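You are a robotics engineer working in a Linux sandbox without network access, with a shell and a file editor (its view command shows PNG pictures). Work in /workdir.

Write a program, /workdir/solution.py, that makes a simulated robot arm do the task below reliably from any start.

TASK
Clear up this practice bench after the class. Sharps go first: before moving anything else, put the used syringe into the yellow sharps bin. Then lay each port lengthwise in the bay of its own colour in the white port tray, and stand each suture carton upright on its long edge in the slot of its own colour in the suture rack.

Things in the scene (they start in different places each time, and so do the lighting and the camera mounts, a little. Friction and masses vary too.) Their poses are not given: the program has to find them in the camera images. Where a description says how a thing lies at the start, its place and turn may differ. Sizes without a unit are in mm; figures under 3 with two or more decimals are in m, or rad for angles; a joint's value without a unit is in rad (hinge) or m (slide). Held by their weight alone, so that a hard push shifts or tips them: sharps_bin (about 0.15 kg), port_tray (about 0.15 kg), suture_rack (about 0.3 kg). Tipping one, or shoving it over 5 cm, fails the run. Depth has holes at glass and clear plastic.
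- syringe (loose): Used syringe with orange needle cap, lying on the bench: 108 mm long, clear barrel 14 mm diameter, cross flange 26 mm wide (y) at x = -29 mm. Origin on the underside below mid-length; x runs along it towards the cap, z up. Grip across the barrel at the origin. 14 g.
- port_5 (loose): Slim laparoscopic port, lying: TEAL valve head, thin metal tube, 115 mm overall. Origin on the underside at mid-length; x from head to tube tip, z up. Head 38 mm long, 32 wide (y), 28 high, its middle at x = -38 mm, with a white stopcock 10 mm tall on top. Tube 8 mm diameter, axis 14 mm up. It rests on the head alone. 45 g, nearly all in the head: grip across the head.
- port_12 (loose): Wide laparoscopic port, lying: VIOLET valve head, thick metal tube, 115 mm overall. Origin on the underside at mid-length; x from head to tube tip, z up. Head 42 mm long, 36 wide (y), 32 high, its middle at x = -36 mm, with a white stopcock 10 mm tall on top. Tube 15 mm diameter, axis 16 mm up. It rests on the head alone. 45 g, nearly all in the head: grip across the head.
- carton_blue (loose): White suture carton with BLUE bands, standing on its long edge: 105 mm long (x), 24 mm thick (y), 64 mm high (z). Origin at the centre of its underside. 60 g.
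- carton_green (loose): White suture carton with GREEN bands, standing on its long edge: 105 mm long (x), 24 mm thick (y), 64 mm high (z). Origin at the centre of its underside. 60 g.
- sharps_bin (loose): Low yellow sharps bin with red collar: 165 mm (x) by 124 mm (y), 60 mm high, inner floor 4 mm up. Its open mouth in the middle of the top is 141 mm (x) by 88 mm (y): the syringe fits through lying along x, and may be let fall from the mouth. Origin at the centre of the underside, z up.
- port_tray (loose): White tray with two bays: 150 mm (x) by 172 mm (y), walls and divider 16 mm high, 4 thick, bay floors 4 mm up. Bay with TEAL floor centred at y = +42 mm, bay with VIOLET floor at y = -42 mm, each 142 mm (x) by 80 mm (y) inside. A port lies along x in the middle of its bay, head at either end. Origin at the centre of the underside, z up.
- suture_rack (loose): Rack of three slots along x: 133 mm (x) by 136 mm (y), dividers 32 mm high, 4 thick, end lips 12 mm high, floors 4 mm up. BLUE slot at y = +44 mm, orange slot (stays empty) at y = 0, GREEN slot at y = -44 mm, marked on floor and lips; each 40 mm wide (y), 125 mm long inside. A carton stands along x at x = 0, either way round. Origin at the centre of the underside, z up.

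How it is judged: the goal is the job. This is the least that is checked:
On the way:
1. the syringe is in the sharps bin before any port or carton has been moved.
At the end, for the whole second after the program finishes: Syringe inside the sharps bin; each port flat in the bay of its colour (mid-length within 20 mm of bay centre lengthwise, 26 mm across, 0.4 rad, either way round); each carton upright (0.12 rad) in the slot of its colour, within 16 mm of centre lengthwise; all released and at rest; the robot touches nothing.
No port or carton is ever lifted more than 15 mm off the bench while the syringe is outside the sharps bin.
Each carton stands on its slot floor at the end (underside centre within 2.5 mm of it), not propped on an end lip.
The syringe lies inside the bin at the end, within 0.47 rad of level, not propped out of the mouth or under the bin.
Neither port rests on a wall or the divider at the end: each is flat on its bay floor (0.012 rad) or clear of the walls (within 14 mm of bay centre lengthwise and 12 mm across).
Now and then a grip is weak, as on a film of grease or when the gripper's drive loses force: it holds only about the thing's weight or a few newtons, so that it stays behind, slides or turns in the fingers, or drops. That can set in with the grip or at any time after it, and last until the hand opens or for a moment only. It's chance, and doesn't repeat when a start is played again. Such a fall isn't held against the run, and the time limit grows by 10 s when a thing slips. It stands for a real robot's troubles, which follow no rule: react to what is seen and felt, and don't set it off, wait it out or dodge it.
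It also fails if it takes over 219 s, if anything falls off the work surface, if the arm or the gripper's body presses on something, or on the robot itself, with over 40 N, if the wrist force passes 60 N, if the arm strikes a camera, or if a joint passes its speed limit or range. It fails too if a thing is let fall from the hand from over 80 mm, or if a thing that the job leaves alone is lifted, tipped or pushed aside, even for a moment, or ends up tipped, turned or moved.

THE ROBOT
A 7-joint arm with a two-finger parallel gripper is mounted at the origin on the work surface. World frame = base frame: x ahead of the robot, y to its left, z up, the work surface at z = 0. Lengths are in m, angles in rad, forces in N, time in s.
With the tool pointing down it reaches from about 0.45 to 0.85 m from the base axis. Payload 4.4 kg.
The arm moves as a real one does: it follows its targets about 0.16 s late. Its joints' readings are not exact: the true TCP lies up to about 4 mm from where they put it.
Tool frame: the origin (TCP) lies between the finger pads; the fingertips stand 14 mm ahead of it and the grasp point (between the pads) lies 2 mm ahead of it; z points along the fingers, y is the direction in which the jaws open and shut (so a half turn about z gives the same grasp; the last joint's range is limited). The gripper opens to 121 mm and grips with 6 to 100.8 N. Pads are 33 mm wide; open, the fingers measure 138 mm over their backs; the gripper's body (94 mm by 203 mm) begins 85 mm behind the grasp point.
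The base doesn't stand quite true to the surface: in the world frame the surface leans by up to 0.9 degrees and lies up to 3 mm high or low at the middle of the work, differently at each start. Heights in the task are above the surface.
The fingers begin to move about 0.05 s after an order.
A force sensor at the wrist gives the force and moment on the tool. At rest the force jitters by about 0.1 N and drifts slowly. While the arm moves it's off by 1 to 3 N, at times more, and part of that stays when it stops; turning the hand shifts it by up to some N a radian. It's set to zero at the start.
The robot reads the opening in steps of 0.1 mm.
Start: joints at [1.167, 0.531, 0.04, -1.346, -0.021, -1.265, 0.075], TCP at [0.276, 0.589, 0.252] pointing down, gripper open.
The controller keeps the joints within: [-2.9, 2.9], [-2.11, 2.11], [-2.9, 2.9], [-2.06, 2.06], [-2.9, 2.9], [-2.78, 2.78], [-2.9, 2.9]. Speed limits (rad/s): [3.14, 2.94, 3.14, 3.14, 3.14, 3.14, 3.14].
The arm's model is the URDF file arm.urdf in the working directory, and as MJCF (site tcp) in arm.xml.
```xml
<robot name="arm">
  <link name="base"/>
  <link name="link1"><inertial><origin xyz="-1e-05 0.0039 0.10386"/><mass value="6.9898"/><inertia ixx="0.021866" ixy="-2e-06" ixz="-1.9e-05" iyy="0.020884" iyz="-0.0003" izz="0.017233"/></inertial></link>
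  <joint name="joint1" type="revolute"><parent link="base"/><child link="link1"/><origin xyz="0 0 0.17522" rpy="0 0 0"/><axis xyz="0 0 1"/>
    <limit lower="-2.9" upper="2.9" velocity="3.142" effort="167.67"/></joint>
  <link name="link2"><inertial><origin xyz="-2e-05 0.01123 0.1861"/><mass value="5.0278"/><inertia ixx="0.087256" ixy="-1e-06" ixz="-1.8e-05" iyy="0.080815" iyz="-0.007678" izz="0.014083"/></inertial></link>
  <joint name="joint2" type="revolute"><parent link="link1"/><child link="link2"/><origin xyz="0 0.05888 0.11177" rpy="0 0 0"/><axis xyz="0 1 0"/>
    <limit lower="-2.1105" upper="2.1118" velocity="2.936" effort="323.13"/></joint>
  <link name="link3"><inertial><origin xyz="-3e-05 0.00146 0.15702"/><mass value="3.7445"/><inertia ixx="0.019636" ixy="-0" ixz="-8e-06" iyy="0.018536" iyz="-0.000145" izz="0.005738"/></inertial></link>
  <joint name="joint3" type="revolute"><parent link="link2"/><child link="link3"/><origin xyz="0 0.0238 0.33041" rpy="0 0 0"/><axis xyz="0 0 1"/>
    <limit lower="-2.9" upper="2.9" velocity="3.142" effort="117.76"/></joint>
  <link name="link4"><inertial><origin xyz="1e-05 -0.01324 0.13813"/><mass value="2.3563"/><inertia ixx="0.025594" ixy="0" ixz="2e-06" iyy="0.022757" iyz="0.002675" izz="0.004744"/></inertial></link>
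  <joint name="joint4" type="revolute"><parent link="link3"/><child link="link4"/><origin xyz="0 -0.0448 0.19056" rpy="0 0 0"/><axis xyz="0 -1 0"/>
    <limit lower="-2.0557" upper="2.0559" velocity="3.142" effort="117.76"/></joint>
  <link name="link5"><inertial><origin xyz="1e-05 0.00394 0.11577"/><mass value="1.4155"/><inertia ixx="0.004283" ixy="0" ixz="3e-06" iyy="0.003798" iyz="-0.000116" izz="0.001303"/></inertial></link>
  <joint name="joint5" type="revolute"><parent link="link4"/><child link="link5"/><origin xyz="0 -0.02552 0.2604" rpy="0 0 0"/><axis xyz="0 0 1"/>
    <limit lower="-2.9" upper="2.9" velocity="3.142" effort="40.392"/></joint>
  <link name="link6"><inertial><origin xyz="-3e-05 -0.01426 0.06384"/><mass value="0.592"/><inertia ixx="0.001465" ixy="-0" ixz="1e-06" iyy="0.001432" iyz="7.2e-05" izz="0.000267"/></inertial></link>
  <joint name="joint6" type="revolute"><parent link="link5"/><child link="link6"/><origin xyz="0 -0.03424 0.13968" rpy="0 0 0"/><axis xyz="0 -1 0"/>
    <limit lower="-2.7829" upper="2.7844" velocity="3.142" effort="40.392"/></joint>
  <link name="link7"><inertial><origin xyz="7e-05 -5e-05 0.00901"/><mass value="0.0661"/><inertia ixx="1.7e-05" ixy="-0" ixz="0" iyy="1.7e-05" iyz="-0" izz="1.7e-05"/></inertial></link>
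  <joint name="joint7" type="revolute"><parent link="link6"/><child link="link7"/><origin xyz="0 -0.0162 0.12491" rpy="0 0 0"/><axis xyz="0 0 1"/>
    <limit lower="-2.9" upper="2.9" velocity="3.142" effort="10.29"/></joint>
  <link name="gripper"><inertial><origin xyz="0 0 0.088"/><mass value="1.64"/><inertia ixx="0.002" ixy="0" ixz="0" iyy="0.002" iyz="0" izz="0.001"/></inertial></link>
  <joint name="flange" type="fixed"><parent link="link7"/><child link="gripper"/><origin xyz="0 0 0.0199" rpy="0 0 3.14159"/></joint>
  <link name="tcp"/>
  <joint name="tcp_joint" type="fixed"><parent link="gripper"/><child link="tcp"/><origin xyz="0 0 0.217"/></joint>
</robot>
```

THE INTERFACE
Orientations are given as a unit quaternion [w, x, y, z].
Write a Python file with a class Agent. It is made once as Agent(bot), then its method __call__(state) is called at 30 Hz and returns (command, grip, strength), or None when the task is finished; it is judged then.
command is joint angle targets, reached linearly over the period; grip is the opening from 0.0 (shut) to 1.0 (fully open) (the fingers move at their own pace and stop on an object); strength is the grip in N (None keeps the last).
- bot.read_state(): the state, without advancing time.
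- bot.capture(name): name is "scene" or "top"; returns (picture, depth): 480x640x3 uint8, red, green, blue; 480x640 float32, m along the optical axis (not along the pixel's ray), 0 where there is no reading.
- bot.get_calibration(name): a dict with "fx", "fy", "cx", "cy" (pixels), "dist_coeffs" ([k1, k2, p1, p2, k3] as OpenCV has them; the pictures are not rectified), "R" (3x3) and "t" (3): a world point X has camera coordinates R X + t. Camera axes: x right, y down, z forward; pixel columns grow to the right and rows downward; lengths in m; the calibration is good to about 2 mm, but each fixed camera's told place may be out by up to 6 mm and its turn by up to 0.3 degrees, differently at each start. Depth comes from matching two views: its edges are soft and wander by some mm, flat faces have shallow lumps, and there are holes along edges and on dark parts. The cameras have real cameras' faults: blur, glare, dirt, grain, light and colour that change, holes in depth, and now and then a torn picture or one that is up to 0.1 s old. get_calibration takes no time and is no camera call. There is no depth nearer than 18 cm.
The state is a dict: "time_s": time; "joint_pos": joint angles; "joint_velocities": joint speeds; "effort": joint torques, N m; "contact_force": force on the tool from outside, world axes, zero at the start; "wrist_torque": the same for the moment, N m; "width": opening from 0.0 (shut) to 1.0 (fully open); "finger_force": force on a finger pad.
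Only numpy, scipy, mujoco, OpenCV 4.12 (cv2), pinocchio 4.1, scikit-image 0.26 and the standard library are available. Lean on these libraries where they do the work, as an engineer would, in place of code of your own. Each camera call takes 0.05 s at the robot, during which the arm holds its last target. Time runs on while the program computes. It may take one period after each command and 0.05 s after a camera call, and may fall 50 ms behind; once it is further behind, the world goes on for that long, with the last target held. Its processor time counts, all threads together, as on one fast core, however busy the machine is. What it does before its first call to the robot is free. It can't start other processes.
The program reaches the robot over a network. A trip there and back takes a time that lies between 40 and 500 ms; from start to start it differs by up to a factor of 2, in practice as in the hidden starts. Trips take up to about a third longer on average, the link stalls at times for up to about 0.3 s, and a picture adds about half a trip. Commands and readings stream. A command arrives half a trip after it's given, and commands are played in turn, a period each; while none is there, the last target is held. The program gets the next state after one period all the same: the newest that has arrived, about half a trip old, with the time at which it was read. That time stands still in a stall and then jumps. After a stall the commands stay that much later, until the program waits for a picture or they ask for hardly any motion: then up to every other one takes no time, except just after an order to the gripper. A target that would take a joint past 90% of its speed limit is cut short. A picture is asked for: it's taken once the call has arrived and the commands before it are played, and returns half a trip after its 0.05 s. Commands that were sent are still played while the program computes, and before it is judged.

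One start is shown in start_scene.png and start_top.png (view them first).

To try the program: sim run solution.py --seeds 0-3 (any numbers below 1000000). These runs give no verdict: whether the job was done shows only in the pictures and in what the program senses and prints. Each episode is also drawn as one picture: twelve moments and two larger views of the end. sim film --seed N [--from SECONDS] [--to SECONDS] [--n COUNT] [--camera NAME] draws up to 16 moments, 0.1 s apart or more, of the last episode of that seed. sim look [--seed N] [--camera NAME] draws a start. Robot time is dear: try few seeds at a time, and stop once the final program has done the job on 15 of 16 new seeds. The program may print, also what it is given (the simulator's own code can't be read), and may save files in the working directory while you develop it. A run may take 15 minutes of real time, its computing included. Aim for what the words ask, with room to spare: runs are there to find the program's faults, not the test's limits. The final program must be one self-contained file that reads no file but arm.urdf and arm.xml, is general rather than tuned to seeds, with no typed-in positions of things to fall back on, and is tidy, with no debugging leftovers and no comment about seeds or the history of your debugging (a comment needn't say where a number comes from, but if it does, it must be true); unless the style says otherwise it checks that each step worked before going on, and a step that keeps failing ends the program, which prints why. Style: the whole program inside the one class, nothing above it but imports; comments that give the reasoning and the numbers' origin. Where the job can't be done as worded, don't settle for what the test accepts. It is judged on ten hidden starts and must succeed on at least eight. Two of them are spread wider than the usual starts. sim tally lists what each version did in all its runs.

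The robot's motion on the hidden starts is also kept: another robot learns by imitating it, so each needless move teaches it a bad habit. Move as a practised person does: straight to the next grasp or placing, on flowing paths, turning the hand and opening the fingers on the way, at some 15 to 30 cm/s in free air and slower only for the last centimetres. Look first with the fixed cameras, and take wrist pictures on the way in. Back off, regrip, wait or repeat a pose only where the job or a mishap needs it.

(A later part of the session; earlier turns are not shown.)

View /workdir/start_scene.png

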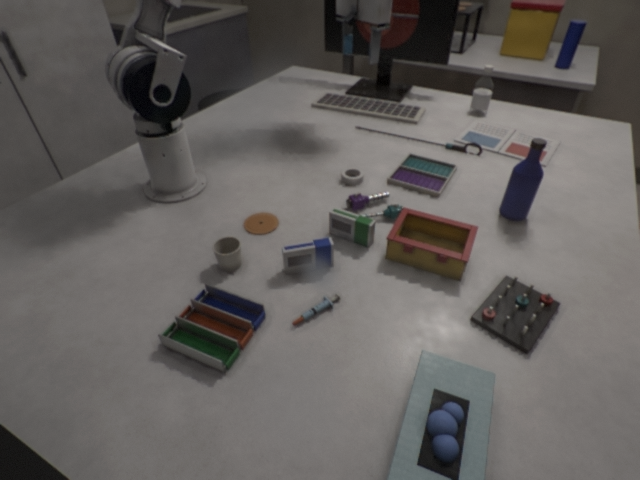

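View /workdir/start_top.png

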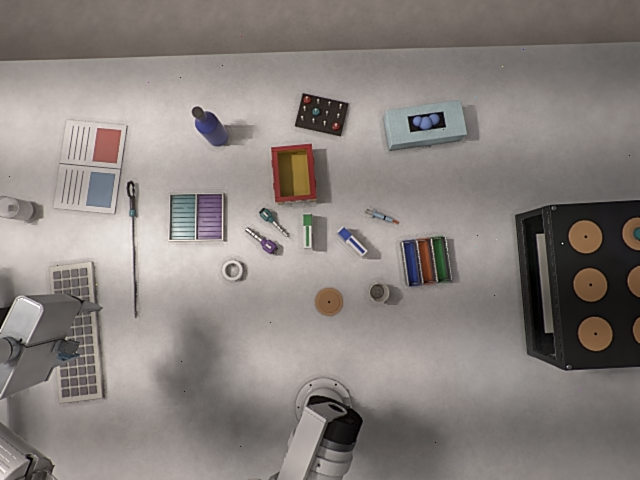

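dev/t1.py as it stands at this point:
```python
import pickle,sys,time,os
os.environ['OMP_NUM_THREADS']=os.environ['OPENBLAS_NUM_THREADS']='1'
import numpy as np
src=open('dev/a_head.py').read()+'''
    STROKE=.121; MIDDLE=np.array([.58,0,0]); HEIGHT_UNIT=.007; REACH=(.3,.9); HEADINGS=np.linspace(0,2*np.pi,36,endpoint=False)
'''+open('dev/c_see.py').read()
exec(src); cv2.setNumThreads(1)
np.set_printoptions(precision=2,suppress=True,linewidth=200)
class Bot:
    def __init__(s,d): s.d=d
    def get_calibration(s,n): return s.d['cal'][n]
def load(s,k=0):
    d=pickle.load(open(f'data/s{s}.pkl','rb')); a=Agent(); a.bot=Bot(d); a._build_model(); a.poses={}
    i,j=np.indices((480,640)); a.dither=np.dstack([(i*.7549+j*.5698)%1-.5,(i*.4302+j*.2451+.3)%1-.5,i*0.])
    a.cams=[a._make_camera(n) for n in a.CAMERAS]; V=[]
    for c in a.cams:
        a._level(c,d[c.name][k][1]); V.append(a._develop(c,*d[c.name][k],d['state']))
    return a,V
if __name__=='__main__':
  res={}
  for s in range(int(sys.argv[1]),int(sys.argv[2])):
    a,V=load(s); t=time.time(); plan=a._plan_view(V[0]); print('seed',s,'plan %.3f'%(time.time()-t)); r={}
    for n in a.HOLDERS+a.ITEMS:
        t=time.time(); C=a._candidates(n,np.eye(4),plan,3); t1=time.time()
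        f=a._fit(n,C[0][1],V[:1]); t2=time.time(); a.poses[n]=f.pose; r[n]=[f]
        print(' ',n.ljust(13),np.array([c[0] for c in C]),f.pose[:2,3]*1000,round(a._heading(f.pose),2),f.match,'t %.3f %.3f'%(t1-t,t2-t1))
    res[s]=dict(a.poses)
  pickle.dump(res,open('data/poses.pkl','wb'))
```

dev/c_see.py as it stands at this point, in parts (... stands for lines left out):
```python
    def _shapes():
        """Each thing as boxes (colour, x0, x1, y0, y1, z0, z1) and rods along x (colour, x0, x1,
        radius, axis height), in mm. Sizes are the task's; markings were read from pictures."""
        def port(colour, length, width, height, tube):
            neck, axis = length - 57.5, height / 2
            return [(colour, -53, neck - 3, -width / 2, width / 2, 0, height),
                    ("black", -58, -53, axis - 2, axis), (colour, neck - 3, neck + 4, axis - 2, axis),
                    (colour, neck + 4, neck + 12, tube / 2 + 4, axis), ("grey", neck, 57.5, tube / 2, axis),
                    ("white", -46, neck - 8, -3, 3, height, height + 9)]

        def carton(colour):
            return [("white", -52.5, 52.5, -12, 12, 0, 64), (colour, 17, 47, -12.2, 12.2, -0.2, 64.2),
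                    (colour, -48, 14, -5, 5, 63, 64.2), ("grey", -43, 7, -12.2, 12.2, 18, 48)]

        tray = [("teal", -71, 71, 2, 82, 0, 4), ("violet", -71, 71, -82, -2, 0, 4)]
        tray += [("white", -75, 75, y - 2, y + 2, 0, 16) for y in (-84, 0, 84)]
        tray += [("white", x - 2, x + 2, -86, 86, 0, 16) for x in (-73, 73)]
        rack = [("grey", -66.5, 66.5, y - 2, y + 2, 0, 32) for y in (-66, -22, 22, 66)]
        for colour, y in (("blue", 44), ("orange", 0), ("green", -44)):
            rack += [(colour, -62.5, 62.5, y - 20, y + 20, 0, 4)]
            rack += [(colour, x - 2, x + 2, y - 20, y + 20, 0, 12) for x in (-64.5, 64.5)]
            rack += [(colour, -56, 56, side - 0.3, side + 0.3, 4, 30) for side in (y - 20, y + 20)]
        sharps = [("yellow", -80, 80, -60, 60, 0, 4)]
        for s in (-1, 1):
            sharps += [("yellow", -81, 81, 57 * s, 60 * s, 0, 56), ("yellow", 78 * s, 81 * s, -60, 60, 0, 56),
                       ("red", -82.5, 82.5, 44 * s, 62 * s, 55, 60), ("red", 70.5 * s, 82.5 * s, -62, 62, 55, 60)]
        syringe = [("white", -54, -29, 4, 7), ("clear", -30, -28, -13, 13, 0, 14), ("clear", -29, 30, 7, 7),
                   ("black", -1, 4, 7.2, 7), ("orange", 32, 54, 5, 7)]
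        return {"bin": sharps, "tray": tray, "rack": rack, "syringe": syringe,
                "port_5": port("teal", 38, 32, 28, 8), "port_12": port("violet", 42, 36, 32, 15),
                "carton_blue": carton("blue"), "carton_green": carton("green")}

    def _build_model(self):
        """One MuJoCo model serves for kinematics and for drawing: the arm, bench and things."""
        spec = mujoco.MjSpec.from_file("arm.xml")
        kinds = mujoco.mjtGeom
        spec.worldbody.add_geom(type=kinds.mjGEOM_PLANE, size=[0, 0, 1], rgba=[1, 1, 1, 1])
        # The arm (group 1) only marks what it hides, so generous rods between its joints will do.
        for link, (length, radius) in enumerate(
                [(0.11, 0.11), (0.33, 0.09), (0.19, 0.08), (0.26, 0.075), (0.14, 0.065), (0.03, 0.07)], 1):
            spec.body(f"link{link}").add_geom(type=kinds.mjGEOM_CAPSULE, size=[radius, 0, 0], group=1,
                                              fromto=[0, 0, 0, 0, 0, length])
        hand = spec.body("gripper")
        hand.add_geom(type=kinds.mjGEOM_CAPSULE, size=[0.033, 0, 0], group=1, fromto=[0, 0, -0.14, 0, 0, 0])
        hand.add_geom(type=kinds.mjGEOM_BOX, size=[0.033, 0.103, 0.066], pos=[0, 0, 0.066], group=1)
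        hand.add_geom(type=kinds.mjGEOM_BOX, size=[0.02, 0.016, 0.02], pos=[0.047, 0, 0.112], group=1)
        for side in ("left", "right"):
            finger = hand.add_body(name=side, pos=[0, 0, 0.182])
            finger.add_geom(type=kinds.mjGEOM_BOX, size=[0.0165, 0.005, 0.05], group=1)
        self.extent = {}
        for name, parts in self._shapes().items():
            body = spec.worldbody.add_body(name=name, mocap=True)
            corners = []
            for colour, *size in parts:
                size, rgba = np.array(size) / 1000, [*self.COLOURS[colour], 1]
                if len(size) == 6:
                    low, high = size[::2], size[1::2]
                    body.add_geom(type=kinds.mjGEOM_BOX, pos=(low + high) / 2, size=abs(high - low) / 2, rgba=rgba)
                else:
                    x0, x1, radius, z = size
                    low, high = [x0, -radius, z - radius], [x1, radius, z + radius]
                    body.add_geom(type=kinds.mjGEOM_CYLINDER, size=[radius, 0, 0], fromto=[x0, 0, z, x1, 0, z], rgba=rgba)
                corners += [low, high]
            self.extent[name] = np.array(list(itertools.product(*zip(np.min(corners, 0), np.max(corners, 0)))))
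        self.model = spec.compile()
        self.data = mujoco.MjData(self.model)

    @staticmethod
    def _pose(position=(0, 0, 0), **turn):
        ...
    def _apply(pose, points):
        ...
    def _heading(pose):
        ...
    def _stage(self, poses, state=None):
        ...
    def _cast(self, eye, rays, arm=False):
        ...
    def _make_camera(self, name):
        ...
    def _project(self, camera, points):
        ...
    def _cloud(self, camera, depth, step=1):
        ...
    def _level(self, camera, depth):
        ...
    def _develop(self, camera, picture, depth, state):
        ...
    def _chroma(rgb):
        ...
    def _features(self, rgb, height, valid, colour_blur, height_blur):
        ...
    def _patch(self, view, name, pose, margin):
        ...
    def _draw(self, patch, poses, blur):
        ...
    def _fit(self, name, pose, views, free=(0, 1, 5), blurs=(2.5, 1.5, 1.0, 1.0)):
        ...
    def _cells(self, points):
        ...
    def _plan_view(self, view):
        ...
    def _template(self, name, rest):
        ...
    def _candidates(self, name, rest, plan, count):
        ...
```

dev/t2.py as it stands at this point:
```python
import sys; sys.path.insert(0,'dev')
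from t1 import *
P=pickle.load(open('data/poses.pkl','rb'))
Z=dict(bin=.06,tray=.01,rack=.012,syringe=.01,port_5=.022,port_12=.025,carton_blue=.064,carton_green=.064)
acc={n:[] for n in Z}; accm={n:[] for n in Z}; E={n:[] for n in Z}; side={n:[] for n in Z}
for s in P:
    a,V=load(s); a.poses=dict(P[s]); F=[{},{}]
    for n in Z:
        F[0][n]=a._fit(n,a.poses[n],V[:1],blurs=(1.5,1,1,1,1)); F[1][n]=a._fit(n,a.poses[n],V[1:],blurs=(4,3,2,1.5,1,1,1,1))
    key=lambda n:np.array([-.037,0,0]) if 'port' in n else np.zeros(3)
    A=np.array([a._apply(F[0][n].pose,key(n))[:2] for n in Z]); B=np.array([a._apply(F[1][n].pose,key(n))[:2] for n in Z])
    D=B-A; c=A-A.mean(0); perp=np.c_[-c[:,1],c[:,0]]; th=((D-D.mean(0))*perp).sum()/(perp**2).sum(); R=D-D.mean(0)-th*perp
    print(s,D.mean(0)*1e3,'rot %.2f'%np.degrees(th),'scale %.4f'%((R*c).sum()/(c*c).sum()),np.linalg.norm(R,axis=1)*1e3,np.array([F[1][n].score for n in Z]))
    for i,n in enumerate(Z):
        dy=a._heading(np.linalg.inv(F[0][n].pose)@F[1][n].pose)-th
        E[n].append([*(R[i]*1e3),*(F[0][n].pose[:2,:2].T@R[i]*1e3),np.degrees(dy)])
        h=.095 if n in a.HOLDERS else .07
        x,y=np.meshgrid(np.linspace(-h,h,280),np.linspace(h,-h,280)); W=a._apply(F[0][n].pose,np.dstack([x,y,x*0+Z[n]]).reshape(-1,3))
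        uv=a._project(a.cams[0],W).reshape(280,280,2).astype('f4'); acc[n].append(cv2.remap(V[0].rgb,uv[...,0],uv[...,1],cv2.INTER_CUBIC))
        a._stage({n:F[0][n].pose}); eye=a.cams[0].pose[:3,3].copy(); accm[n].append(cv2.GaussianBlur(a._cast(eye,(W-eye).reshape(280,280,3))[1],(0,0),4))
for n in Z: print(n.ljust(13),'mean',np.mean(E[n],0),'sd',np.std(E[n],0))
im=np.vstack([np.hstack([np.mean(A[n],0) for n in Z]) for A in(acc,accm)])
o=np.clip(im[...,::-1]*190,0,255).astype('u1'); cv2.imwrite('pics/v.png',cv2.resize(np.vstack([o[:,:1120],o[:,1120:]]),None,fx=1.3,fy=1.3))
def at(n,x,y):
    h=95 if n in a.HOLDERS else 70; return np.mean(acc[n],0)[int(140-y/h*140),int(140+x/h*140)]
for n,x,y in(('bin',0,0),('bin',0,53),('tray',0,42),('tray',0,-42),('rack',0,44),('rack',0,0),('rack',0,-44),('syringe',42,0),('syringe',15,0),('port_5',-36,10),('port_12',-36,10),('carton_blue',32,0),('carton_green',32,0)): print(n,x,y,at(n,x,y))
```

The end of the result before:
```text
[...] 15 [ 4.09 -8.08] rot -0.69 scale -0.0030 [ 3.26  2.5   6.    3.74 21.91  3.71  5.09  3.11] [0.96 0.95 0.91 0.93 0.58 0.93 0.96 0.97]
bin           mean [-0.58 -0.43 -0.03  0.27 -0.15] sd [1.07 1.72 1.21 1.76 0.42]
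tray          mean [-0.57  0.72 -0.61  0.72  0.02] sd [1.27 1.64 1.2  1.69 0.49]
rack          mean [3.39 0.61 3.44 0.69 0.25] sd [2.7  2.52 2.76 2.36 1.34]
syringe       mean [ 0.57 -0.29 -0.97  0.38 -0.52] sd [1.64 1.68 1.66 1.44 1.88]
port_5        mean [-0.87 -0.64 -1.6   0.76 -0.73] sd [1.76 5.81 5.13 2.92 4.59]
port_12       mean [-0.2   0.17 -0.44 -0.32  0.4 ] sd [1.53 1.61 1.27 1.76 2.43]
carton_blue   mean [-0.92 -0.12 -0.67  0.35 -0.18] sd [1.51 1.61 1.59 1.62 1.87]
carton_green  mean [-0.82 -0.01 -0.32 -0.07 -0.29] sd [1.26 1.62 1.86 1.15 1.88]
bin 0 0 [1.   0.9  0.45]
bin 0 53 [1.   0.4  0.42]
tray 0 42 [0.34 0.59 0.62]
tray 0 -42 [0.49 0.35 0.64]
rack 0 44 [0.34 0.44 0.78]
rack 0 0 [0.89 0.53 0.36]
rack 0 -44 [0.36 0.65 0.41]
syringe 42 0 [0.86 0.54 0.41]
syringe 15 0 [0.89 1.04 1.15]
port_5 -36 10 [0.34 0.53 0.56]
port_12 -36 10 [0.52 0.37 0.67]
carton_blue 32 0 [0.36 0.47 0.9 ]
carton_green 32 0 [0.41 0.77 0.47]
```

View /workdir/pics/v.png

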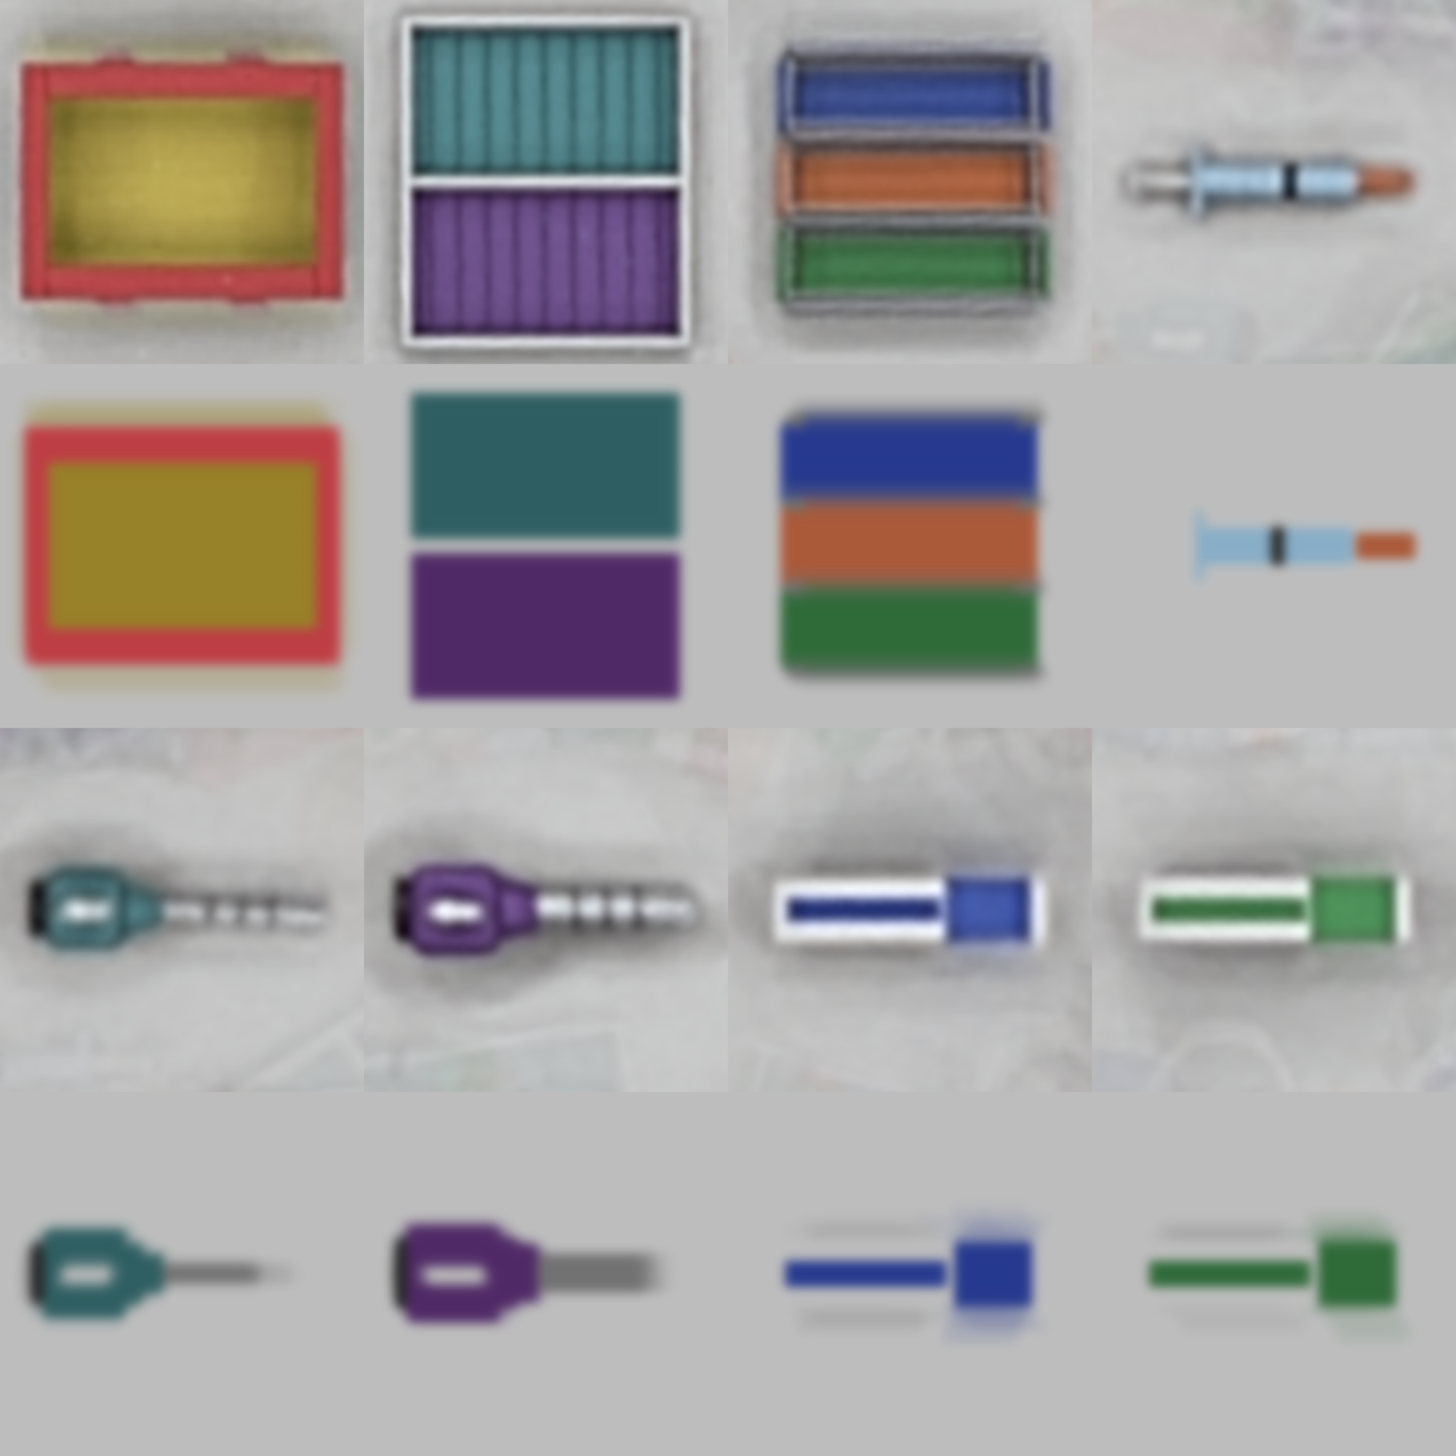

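```bash
cd /workdir; python - <<'E'
import re
s=open('dev/c_see.py').read()
s=s.replace('''zip(np.min(corners, 0), np.max(corners, 0)))))
''','''zip(np.min(corners, 0), np.max(corners, 0)))))
            # mj_multiRay culls by a sphere round the inertial frame, so that must lie at the middle.
            body.explicitinertial, body.mass, body.inertia = True, 1, [1, 1, 1]
            body.ipos, body.iquat = self.extent[name].mean(0), [1, 0, 0, 0]
''')
s=s.replace('''("black", -1, 4, 7.2, 7)''','''("black", 4, 9, 7.2, 7)''').replace('(colour, 17, 47, -12.2','(colour, 15, 47, -12.2').replace('(colour, -48, 14, -5, 5, 63','(colour, -48, 12, -4.5, 4.5, 63')
s=s.replace('(colour, -53, neck - 3, -width','(colour, -52, neck - 4, -width').replace('("black", -58, -53,','("black", -58, -52,').replace('(colour, neck - 3, neck + 4, axis - 2','(colour, neck - 4, neck + 2, axis - 2').replace('(colour, neck + 4, neck + 12','(colour, neck + 2, neck + 12')
open('dev/c_see.py','w').write(s)
s=open('dev/a_head.py').read()
i=s.index('        "red"'); j=s.index('}\n\n    # Plan')
s=s[:i]+'''        "red": (1.0, 0.38, 0.4), "yellow": (0.9, 0.8, 0.36), "orange": (0.87, 0.5, 0.35),
        "teal": (0.32, 0.56, 0.59), "violet": (0.48, 0.32, 0.63), "blue": (0.32, 0.42, 0.82),
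        "green": (0.35, 0.66, 0.4), "clear": (0.82, 1.0, 1.14)'''+s[j:]
open('dev/a_head.py','w').write(s)
E
cat > dev/t3.py <<'E'
import sys; sys.path.insert(0,'dev')
from t1 import *
P=pickle.load(open('data/poses.pkl','rb'))
for s in (0,3,9):
  a,V=load(s); a.poses=P[s]
  for v in V:
    out=[]
    for n in a.poses:
        p=a._patch(v,n,a.poses[n],6); a._stage(a.poses)
        for arm in (False,True):
          b=a._cast(p.eye,p.rays,arm)[2]; g=np.zeros(1,'i4'); bad=0
          for i in np.ndindex(b.shape):
            mujoco.mj_ray(a.model,a.data,p.eye,p.rays[i].astype(float),np.array([not arm,arm,0,0,0,0],'u1'),True,-1,g); bad+=(a.model.geom_bodyid[g[0]] if g[0]>=0 else 0)!=b[i]
          out.append(int(bad))
    rays=v.camera.rays[::6,::6]@v.camera.pose[:3,:3].T; b=a._cast(p.eye,rays,True)[2]; bad=0
    for i in np.ndindex(b.shape):
        mujoco.mj_ray(a.model,a.data,p.eye,rays[i].astype(float),np.array([0,1,0,0,0,0],'u1'),True,-1,g); bad+=(a.model.geom_bodyid[g[0]] if g[0]>=0 else 0)!=b[i]
    print(out,bad,(b>0).sum())
E
python dev/t3.py; python dev/t1.py 0 16 >/dev/null; python dev/t2.py | head -24
```

```text
[0, 0, 0, 0, 0, 0, 0, 0, 0, 0, 0, 0, 0, 0, 0, 0] 0 383
[0, 0, 0, 0, 0, 0, 0, 0, 0, 0, 0, 0, 0, 0, 0, 0] 0 498
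[0, 0, 0, 0, 0, 0, 0, 0, 0, 0, 0, 0, 0, 0, 0, 0] 0 605
[0, 0, 0, 0, 0, 0, 0, 0, 0, 0, 0, 0, 0, 0, 0, 0] 0 474
[0, 0, 0, 0, 0, 0, 0, 0, 0, 0, 0, 0, 0, 0, 0, 0] 0 445
[0, 0, 0, 0, 0, 0, 0, 0, 0, 0, 0, 0, 0, 0, 0, 0] 0 555
0 [-8.13 -1.4 ] rot -0.00 scale -0.0038 [0.69 2.34 5.72 1.62 1.13 0.83 0.25 1.85] [0.96 0.9  0.87 0.92 0.94 0.93 0.96 0.93]
1 [ 4.1  -7.07] rot 0.07 scale 0.0025 [0.45 1.54 5.72 1.72 1.89 1.37 0.92 3.89] [0.96 0.92 0.95 0.87 0.93 0.92 0.96 0.93]
2 [-8.6   3.28] rot 0.12 scale 0.0065 [1.26 1.55 6.35 3.48 5.86 0.54 0.07 1.73] [0.95 0.9  0.91 0.83 0.64 0.87 0.91 0.9 ]
3 [-2.53  4.23] rot 0.25 scale -0.0058 [3.34 2.62 2.65 1.38 3.11 1.19 0.23 0.8 ] [0.95 0.97 0.89 0.86 0.85 0.94 0.96 0.96]
4 [ 0.59 -0.5 ] rot 0.56 scale 0.0001 [2.47 0.97 4.28 0.42 2.21 4.06 1.85 0.43] [0.97 0.94 0.93 0.94 0.93 0.93 0.97 0.96]
5 [-0.72  0.17] rot 0.24 scale 0.0029 [1.01 2.47 2.5  0.5  0.15 2.01 2.11 1.01] [0.96 0.92 0.9  0.94 0.92 0.93 0.94 0.96]
6 [2.2  3.15] rot -0.14 scale -0.0027 [1.66 2.33 4.07 1.4  2.05 1.39 3.38 0.63] [0.95 0.96 0.93 0.93 0.94 0.94 0.97 0.94]
7 [0.85 1.91] rot -0.30 scale -0.0046 [2.21 2.13 4.18 1.4  0.84 1.61 2.85 1.8 ] [0.97 0.95 0.95 0.96 0.95 0.96 0.98 0.98]
8 [ 7.15 -1.81] rot -0.40 scale -0.0076 [2.02 3.69 2.89 1.37 1.78 2.54 1.64 4.37] [0.97 0.96 0.83 0.96 0.94 0.94 0.97 0.93]
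9 [-10.96   2.9 ] rot 0.09 scale 0.0112 [3.45 4.14 7.26 1.65 3.14 2.37 2.97 0.45] [0.95 0.92 0.92 0.94 0.93 0.94 0.95 0.96]
10 [1.82 7.04] rot 0.20 scale 0.0052 [2.76 1.93 5.31 1.07 0.75 1.87 1.26 1.63] [0.93 0.92 0.92 0.96 0.94 0.94 0.98 0.92]
11 [ 4.38 -5.91] rot -0.05 scale -0.0010 [1.01 1.81 3.95 9.44 3.27 2.17 2.46 2.74] [0.96 0.96 0.93 0.99 0.91 0.93 0.98 0.94]
12 [ 1.26 -2.18] rot 0.23 scale 0.0027 [2.2  0.87 5.41 0.41 2.03 0.66 1.16 0.69] [0.96 0.94 0.9  0.86 0.95 0.95 0.97 0.97]
13 [-9.17  0.63] rot 0.22 scale 0.0010 [0.98 1.77 3.76 0.91 1.38 1.89 1.39 0.9 ] [0.97 0.94 0.92 0.95 0.87 0.91 0.96 0.93]
14 [-0.59 -0.45] rot -0.00 scale 0.0020 [1.95 0.52 5.23 0.84 2.34 2.39 1.81 0.81] [0.97 0.96 0.95 0.94 0.95 0.95 0.98 0.95]
15 [ 4.11 -8.07] rot -0.69 scale -0.0025 [ 3.01  2.44  5.94  3.41 22.16  3.92  5.24  3.37] [0.97 0.96 0.92 0.94 0.6  0.94 0.96 0.97]
bin           mean [-0.54 -0.58  0.01  0.11 -0.13] sd [1.   1.68 1.12 1.79 0.36]
tray          mean [-0.55  0.78 -0.59  0.78  0.04] sd [1.21 1.66 1.14 1.69 0.49]
rack          mean [3.25 0.68 3.3  0.75 0.27] sd [2.58 2.49 2.63 2.35 1.34]
syringe       mean [ 0.27 -0.5  -0.77  0.65  0.06] sd [1.26 2.52 1.2  2.41 2.57]
port_5        mean [-0.69 -0.77 -1.69  0.6  -1.06] sd [1.79 5.69 5.17 2.57 2.62]
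port_12       mean [-0.28  0.41 -0.3  -0.29  0.51] sd [1.44 1.53 1.09 1.82 2.06]
carton_blue   mean [-0.75 -0.04 -0.27  0.35 -0.28] sd [1.38 1.62 1.45 1.67 2.09]
carton_green  mean [-0.72  0.02 -0.07 -0.12 -0.34] sd [1.21 1.54 1.82 1.02 1.77]
```

```bash
cd /workdir; cat > dev/t4.py <<'E'
import sys; sys.path.insert(0,'dev')
from t1 import *
P=pickle.load(open('data/poses.pkl','rb')); cols=[]; n=sys.argv[1]
for s in map(int,sys.argv[2:]):
    a,V=load(s); a.poses=dict(P[s]); col=[]
    for v in V:
        f=a._fit(n,a.poses[n],[v],blurs=(4,3,2,1.5,1,1,1,1)); u=a._project(v.camera,f.pose[:3,3][None]+[0,0,.015])[0]
        w=(.11 if n in a.HOLDERS else .075)*390/np.linalg.norm(f.pose[:3,3]-v.camera.pose[:3,3])
        x,y=np.meshgrid(np.linspace(-w,w,340)+u[0],np.linspace(-w,w,340)+u[1]); x=x.astype('f4'); y=y.astype('f4')
        o=cv2.remap(v.rgb,x,y,cv2.INTER_CUBIC); h=cv2.remap(v.height*v.valid,x,y,cv2.INTER_NEAREST)
        rays=cv2.remap(v.camera.rays,x,y,cv2.INTER_LINEAR)@v.camera.pose[:3,:3].T
        a._stage({**a.poses,n:f.pose}); pts,rgb,b=a._cast(v.camera.pose[:3,3].copy(),rays)
        e=cv2.Canny((rgb*200).astype('u1'),30,30)>0
        o=np.clip(o[...,::-1]*200,0,255).astype('u1'); o[e]=o[e]*.5+[0,127,127]
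        hv=cv2.applyColorMap(np.clip((h+.01)/.06*255,0,255).astype('u1'),cv2.COLORMAP_TURBO); hv[e]=0
        col+=[o,hv]
    cols.append(np.vstack(col))
cv2.imwrite('pics/v.png',np.hstack(cols))
E
python dev/t4.py rack 1 4 9 10 12 14
```

View /workdir/pics/v.png

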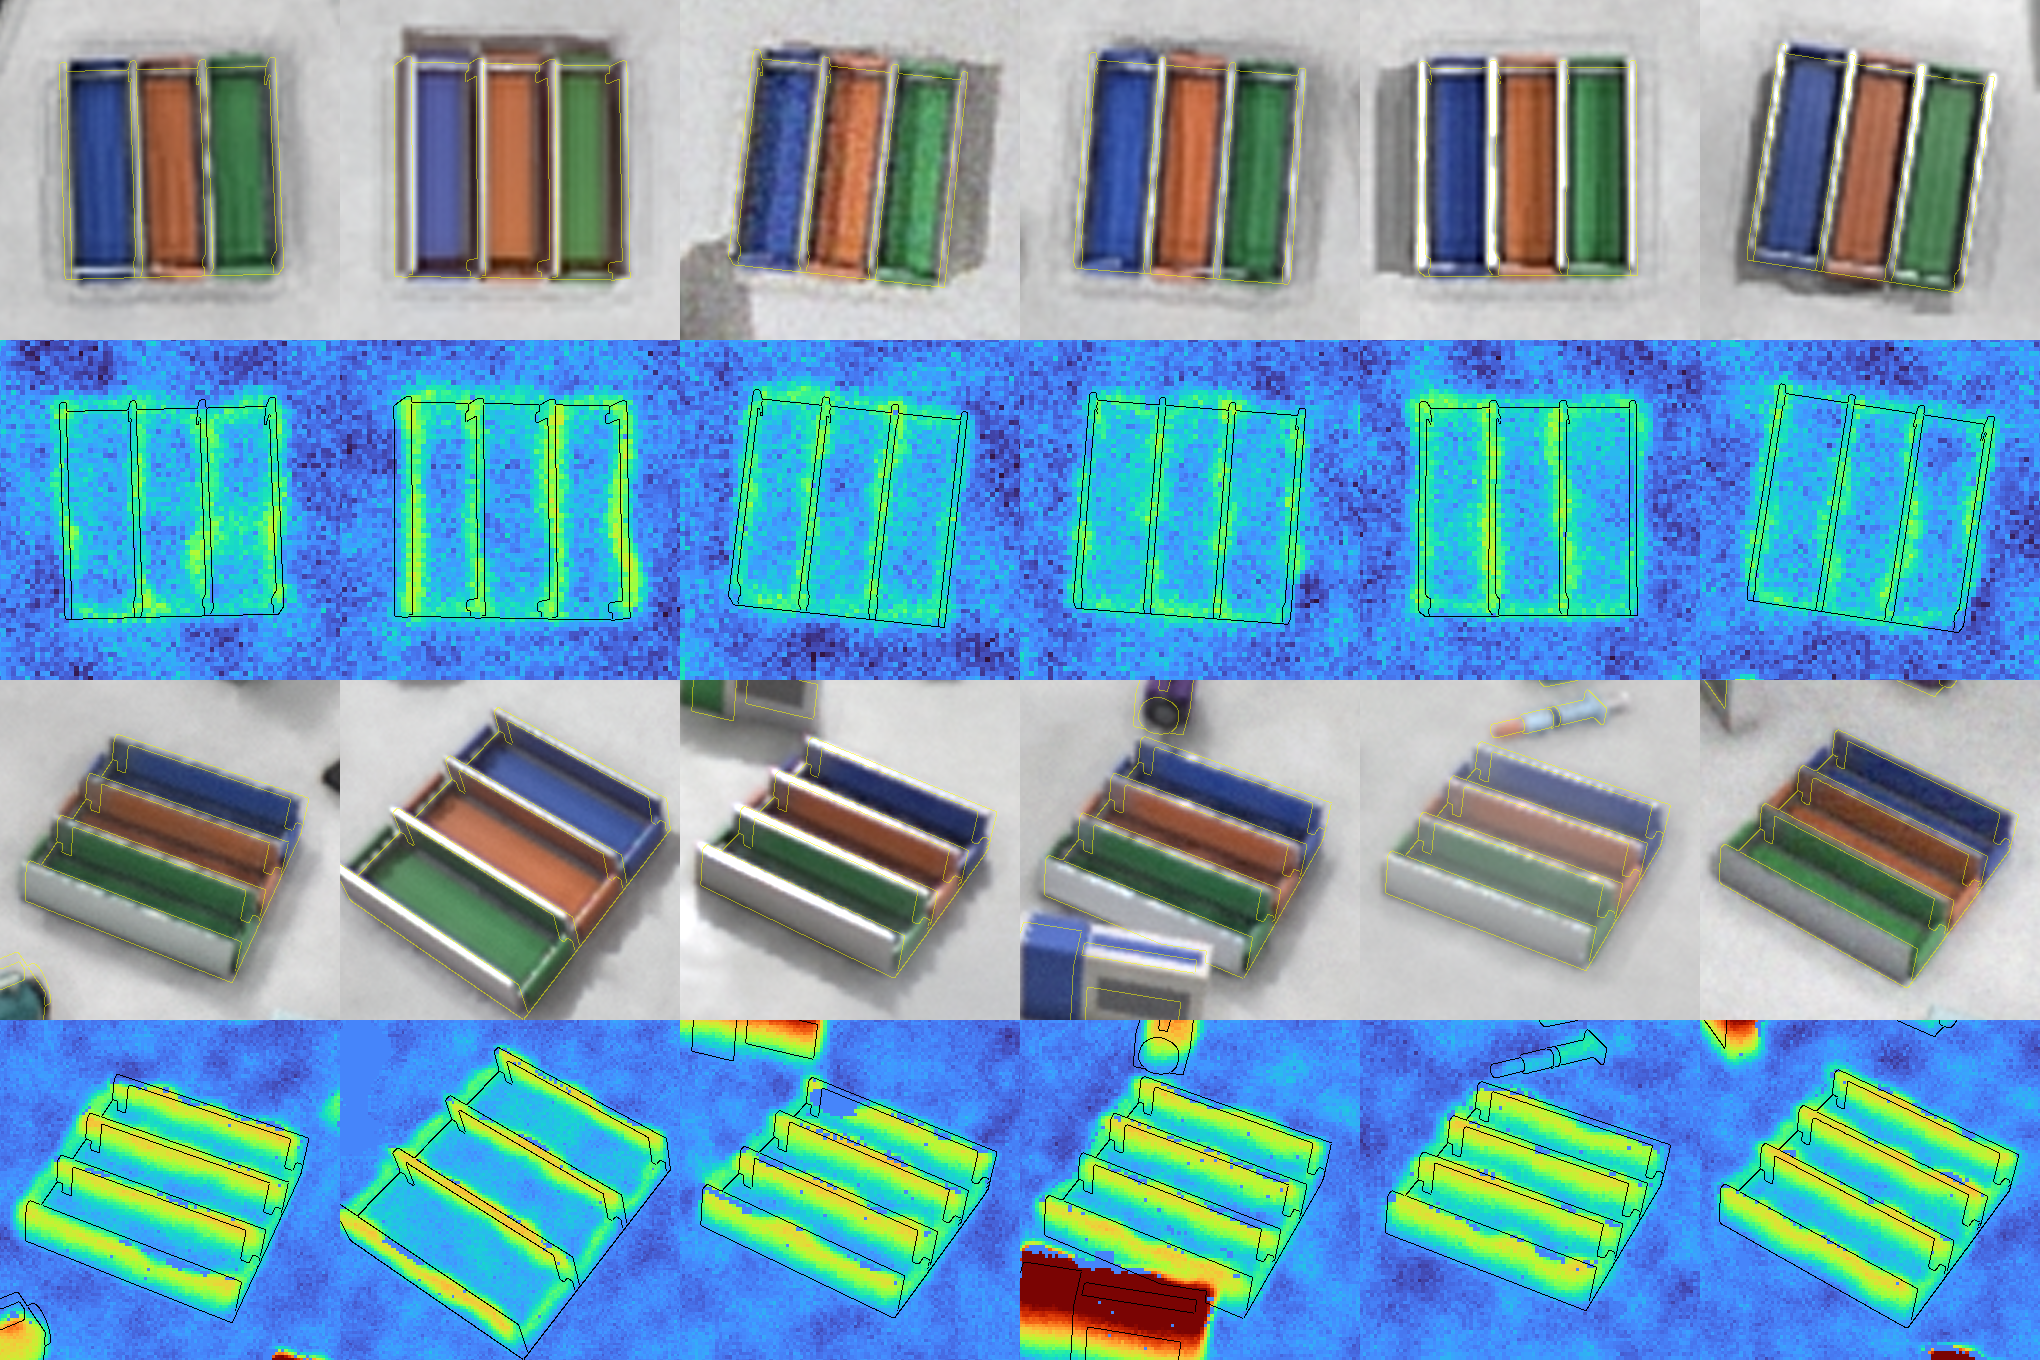

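```bash
cd /workdir; cat > dev/t5.py <<'E'
import sys; sys.path.insert(0,'dev')
from t1 import *
P=pickle.load(open('data/poses.pkl','rb')); L={s:load(s) for s in (1,2,4,5,6,7,9,10,13,14,15)}
base=Agent._shapes()
def rack(p):
    r=[("grey", -66.5, 66.5, y - 2, y + 2, 0, 32) for y in (-66, -22, 22, 66)]+[("grey",-66,66,-66,66,0,3.8)]+[("grey",x-2,x+2,-66,66,0,12) for x in(-64.5,64.5)]
    for c, y in (("blue", 44), ("orange", 0), ("green", -44)):
        r += [(c, -p['fx'], p['fx'], y - p['fy'], y + p['fy'], 0, 4)]
        r += [(c, s*p['t0'], s*p['t1'], y - p['ty'], y + p['ty'], p['tz0'], p['tz']) for s in (-1,1)]
        r += [(c, -p['lx'], p['lx'], side - 0.3, side + 0.3, p['l0'], p['l1']) for side in (y - 20, y + 20)]
    return r
cur={}
def score(p,keep=False):
    Agent._shapes=staticmethod(lambda:{**base,'rack':rack(p)}); t=[]
    for s,(a,V) in L.items():
        a._build_model(); a.poses=dict(P[s])
        for k,v in enumerate(V):
            f=a._fit('rack',cur.get((s,k),P[s]['rack']),[v],blurs=(1,.7,.7) if (s,k) in cur else (4,3,2,1,1,1)); t.append(1-f.match[0]*.7-f.match[1]*.3)
            if keep: cur[s,k]=f.pose
    return np.mean(t)
p=dict(fx=58,fy=16,t0=66.6,t1=68.5,ty=18,tz0=1,tz=19,lx=58,l0=8,l1=28); score(p,True); best=score(p,True); print(best)
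for st in (3,2,1):
    for k in p:
        for d in(st,-st):
            q={**p,k:p[k]+d}
            if q['t1']<=q['t0'] or q['tz0']<0 or q['fy']>20: continue
            v=score(q)
            if v<best: best,p=score(q,True),q; break
    print(best,p)
E
time python dev/t5.py
```

```text
0.06708845682501671
0.06183575287235925 {'fx': 61, 'fy': 16, 't0': 66.6, 't1': 68.5, 'ty': 21, 'tz0': 4, 'tz': 22, 'lx': 61, 'l0': 5, 'l1': 25}
0.061342385737179476 {'fx': 63, 'fy': 16, 't0': 66.6, 't1': 68.5, 'ty': 19, 'tz0': 6, 'tz': 22, 'lx': 59, 'l0': 5, 'l1': 25}
0.06024854499113594 {'fx': 64, 'fy': 15, 't0': 66.6, 't1': 68.5, 'ty': 18, 'tz0': 6, 'tz': 22, 'lx': 60, 'l0': 5, 'l1': 26}

real	0m27.118s
user	0m26.487s
sys	0m0.512s
```

```bash
cd /workdir; python - <<'E'
s=open('dev/c_see.py').read()
i=s.index('        for colour, y in (("blue", 44)'); j=s.index('        sharps = [')
s=s[:i]+'''        rack += [("grey", -66, 66, -66, 66, 0, 3.8)] + [("grey", x - 2, x + 2, -66, 66, 0, 12) for x in (-64.5, 64.5)]
        for colour, y in (("blue", 44), ("orange", 0), ("green", -44)):
            rack += [(colour, -62, 62, y - 15.5, y + 15.5, 0, 4)]
            rack += [(colour, x - 1, x + 1, y - 19, y + 19, 4, 22) for x in (-67.5, 67.5)]
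            rack += [(colour, -60, 60, side - 0.3, side + 0.3, 5, 26) for side in (y - 20, y + 20)]
'''+s[j:]
open('dev/c_see.py','w').write(s)
s=open('dev/t2.py').read()
s=s.replace("R=D-D.mean(0)-th*perp","R=D-D.mean(0)-th*perp; sc=(R*c).sum()/(c*c).sum(); R=R-sc*c").replace("%((R*c).sum()/(c*c).sum())","%sc,'dz',np.array([(c_.pose[2,3]-c_.told[2,3])*1e3 for c_ in a.cams])")
open('dev/t2.py','w').write(s)
E
python dev/t1.py 0 16 >/dev/null; python dev/t2.py | head -24;  python dev/t4.py port_5 2 15 0 3 4 11
```

View /workdir/pics/v.png

```text
0 [-7.92 -1.44] rot 0.00 scale -0.0034 dz [-0.46  0.61] [0.7  0.87 4.09 1.2  1.71 0.71 0.92 1.48] [0.96 0.9  0.89 0.92 0.94 0.93 0.96 0.93]
1 [ 3.7  -6.86] rot 0.06 scale 0.0013 dz [0.01 9.36] [1.27 0.96 2.97 2.01 1.51 0.85 1.23 3.47] [0.96 0.92 0.95 0.87 0.93 0.92 0.96 0.93]
2 [-8.89  3.66] rot 0.07 scale 0.0041 dz [-5.35  9.29] [1.64 3.46 2.15 2.91 4.27 0.99 0.67 0.86] [0.95 0.9  0.93 0.83 0.64 0.87 0.91 0.9 ]
3 [-2.67  4.23] rot 0.26 scale -0.0062 dz [6.8  0.17] [1.52 0.69 2.7  0.92 2.3  0.53 1.17 0.7 ] [0.95 0.97 0.9  0.86 0.85 0.94 0.96 0.96]
4 [ 0.19 -0.23] rot 0.41 scale -0.0014 dz [-2.59 -4.47] [1.77 0.89 2.02 0.59 1.56 3.39 1.98 0.72] [0.97 0.94 0.95 0.94 0.93 0.93 0.97 0.96]
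5 [-1.    0.38] rot 0.34 scale 0.0040 dz [ 3.82 10.52] [0.53 2.04 1.17 0.25 0.83 1.99 0.72 0.44] [0.96 0.92 0.92 0.94 0.92 0.93 0.94 0.96]
6 [1.79 3.26] rot -0.02 scale -0.0022 dz [-0.07  0.47] [0.39 1.4  2.9  1.2  1.73 1.3  2.48 0.67] [0.95 0.96 0.94 0.93 0.94 0.94 0.97 0.94]
7 [0.54 2.04] rot -0.27 scale -0.0047 dz [4.11 2.09] [0.57 0.66 2.69 0.83 1.31 1.7  2.26 1.11] [0.97 0.95 0.96 0.96 0.94 0.96 0.98 0.98]
8 [ 6.79 -1.63] rot -0.29 scale -0.0066 dz [-3.94 -0.03] [0.67 1.63 1.57 1.54 1.42 1.11 1.09 3.03] [0.97 0.96 0.86 0.96 0.94 0.94 0.97 0.93]
9 [-11.29   2.86] rot 0.10 scale 0.0103 dz [-3.84  2.41] [0.75 2.82 3.56 1.3  1.7  1.36 1.52 1.68] [0.95 0.92 0.94 0.94 0.93 0.94 0.95 0.96]
10 [1.42 7.11] rot 0.21 scale 0.0041 dz [-1.21  6.88] [1.53 1.06 2.75 0.93 0.3  2.34 1.69 0.67] [0.93 0.92 0.93 0.96 0.94 0.94 0.98 0.92]
11 [ 4.04 -5.75] rot 0.07 scale 0.0003 dz [-5.26 -3.29] [0.96 1.84 4.36 9.73 3.31 1.9  1.74 1.95] [0.96 0.96 0.95 0.99 0.91 0.93 0.98 0.94]
12 [ 1.01 -2.26] rot 0.23 scale 0.0025 dz [-1.3  -4.41] [0.9  0.17 3.08 0.53 2.19 1.12 0.63 0.14] [0.96 0.94 0.92 0.86 0.95 0.95 0.97 0.97]
13 [-9.41  0.51] rot 0.22 scale 0.0003 dz [1.57 6.56] [0.94 1.54 1.89 1.   1.16 2.   1.33 0.71] [0.97 0.94 0.95 0.95 0.87 0.91 0.96 0.93]
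14 [-0.92 -0.19] rot 0.02 scale 0.0011 dz [-1.37 -4.87] [2.53 0.46 2.45 0.73 1.95 1.89 1.38 0.91] [0.97 0.96 0.96 0.94 0.95 0.95 0.98 0.95]
15 [ 3.76 -8.02] rot -0.59 scale -0.0020 dz [-5.65  9.9 ] [ 2.56  2.04  6.95  2.93 22.17  3.67  4.58  3.26] [0.97 0.96 0.93 0.94 0.6  0.94 0.96 0.97]
bin           mean [-0.35 -0.41 -0.07  0.6  -0.16] sd [0.58 1.12 0.66 1.03 0.34]
tray          mean [-0.58  0.04 -0.59  0.04  0.01] sd [0.93 1.23 0.96 1.2  0.48]
rack          mean [1.5  1.55 1.51 1.58 0.09] sd [1.56 1.84 1.58 1.79 1.08]
syringe       mean [ 0.58 -0.52 -0.6   0.68  0.02] sd [1.22 2.42 1.2  2.38 2.53]
port_5        mean [-0.35 -0.68 -1.65  0.5  -0.98] sd [1.75 5.57 5.11 2.35 2.86]
port_12       mean [-0.17  0.05 -0.26 -0.42  0.49] sd [1.25 1.4  0.96 1.55 2.06]
carton_blue   mean [-0.3  -0.03 -0.25  0.24 -0.31] sd [1.23 1.34 1.3  1.26 2.06]
carton_green  mean [-0.33 -0.   -0.01 -0.06 -0.35] sd [1.05 1.29 1.44 0.89 1.77]
```

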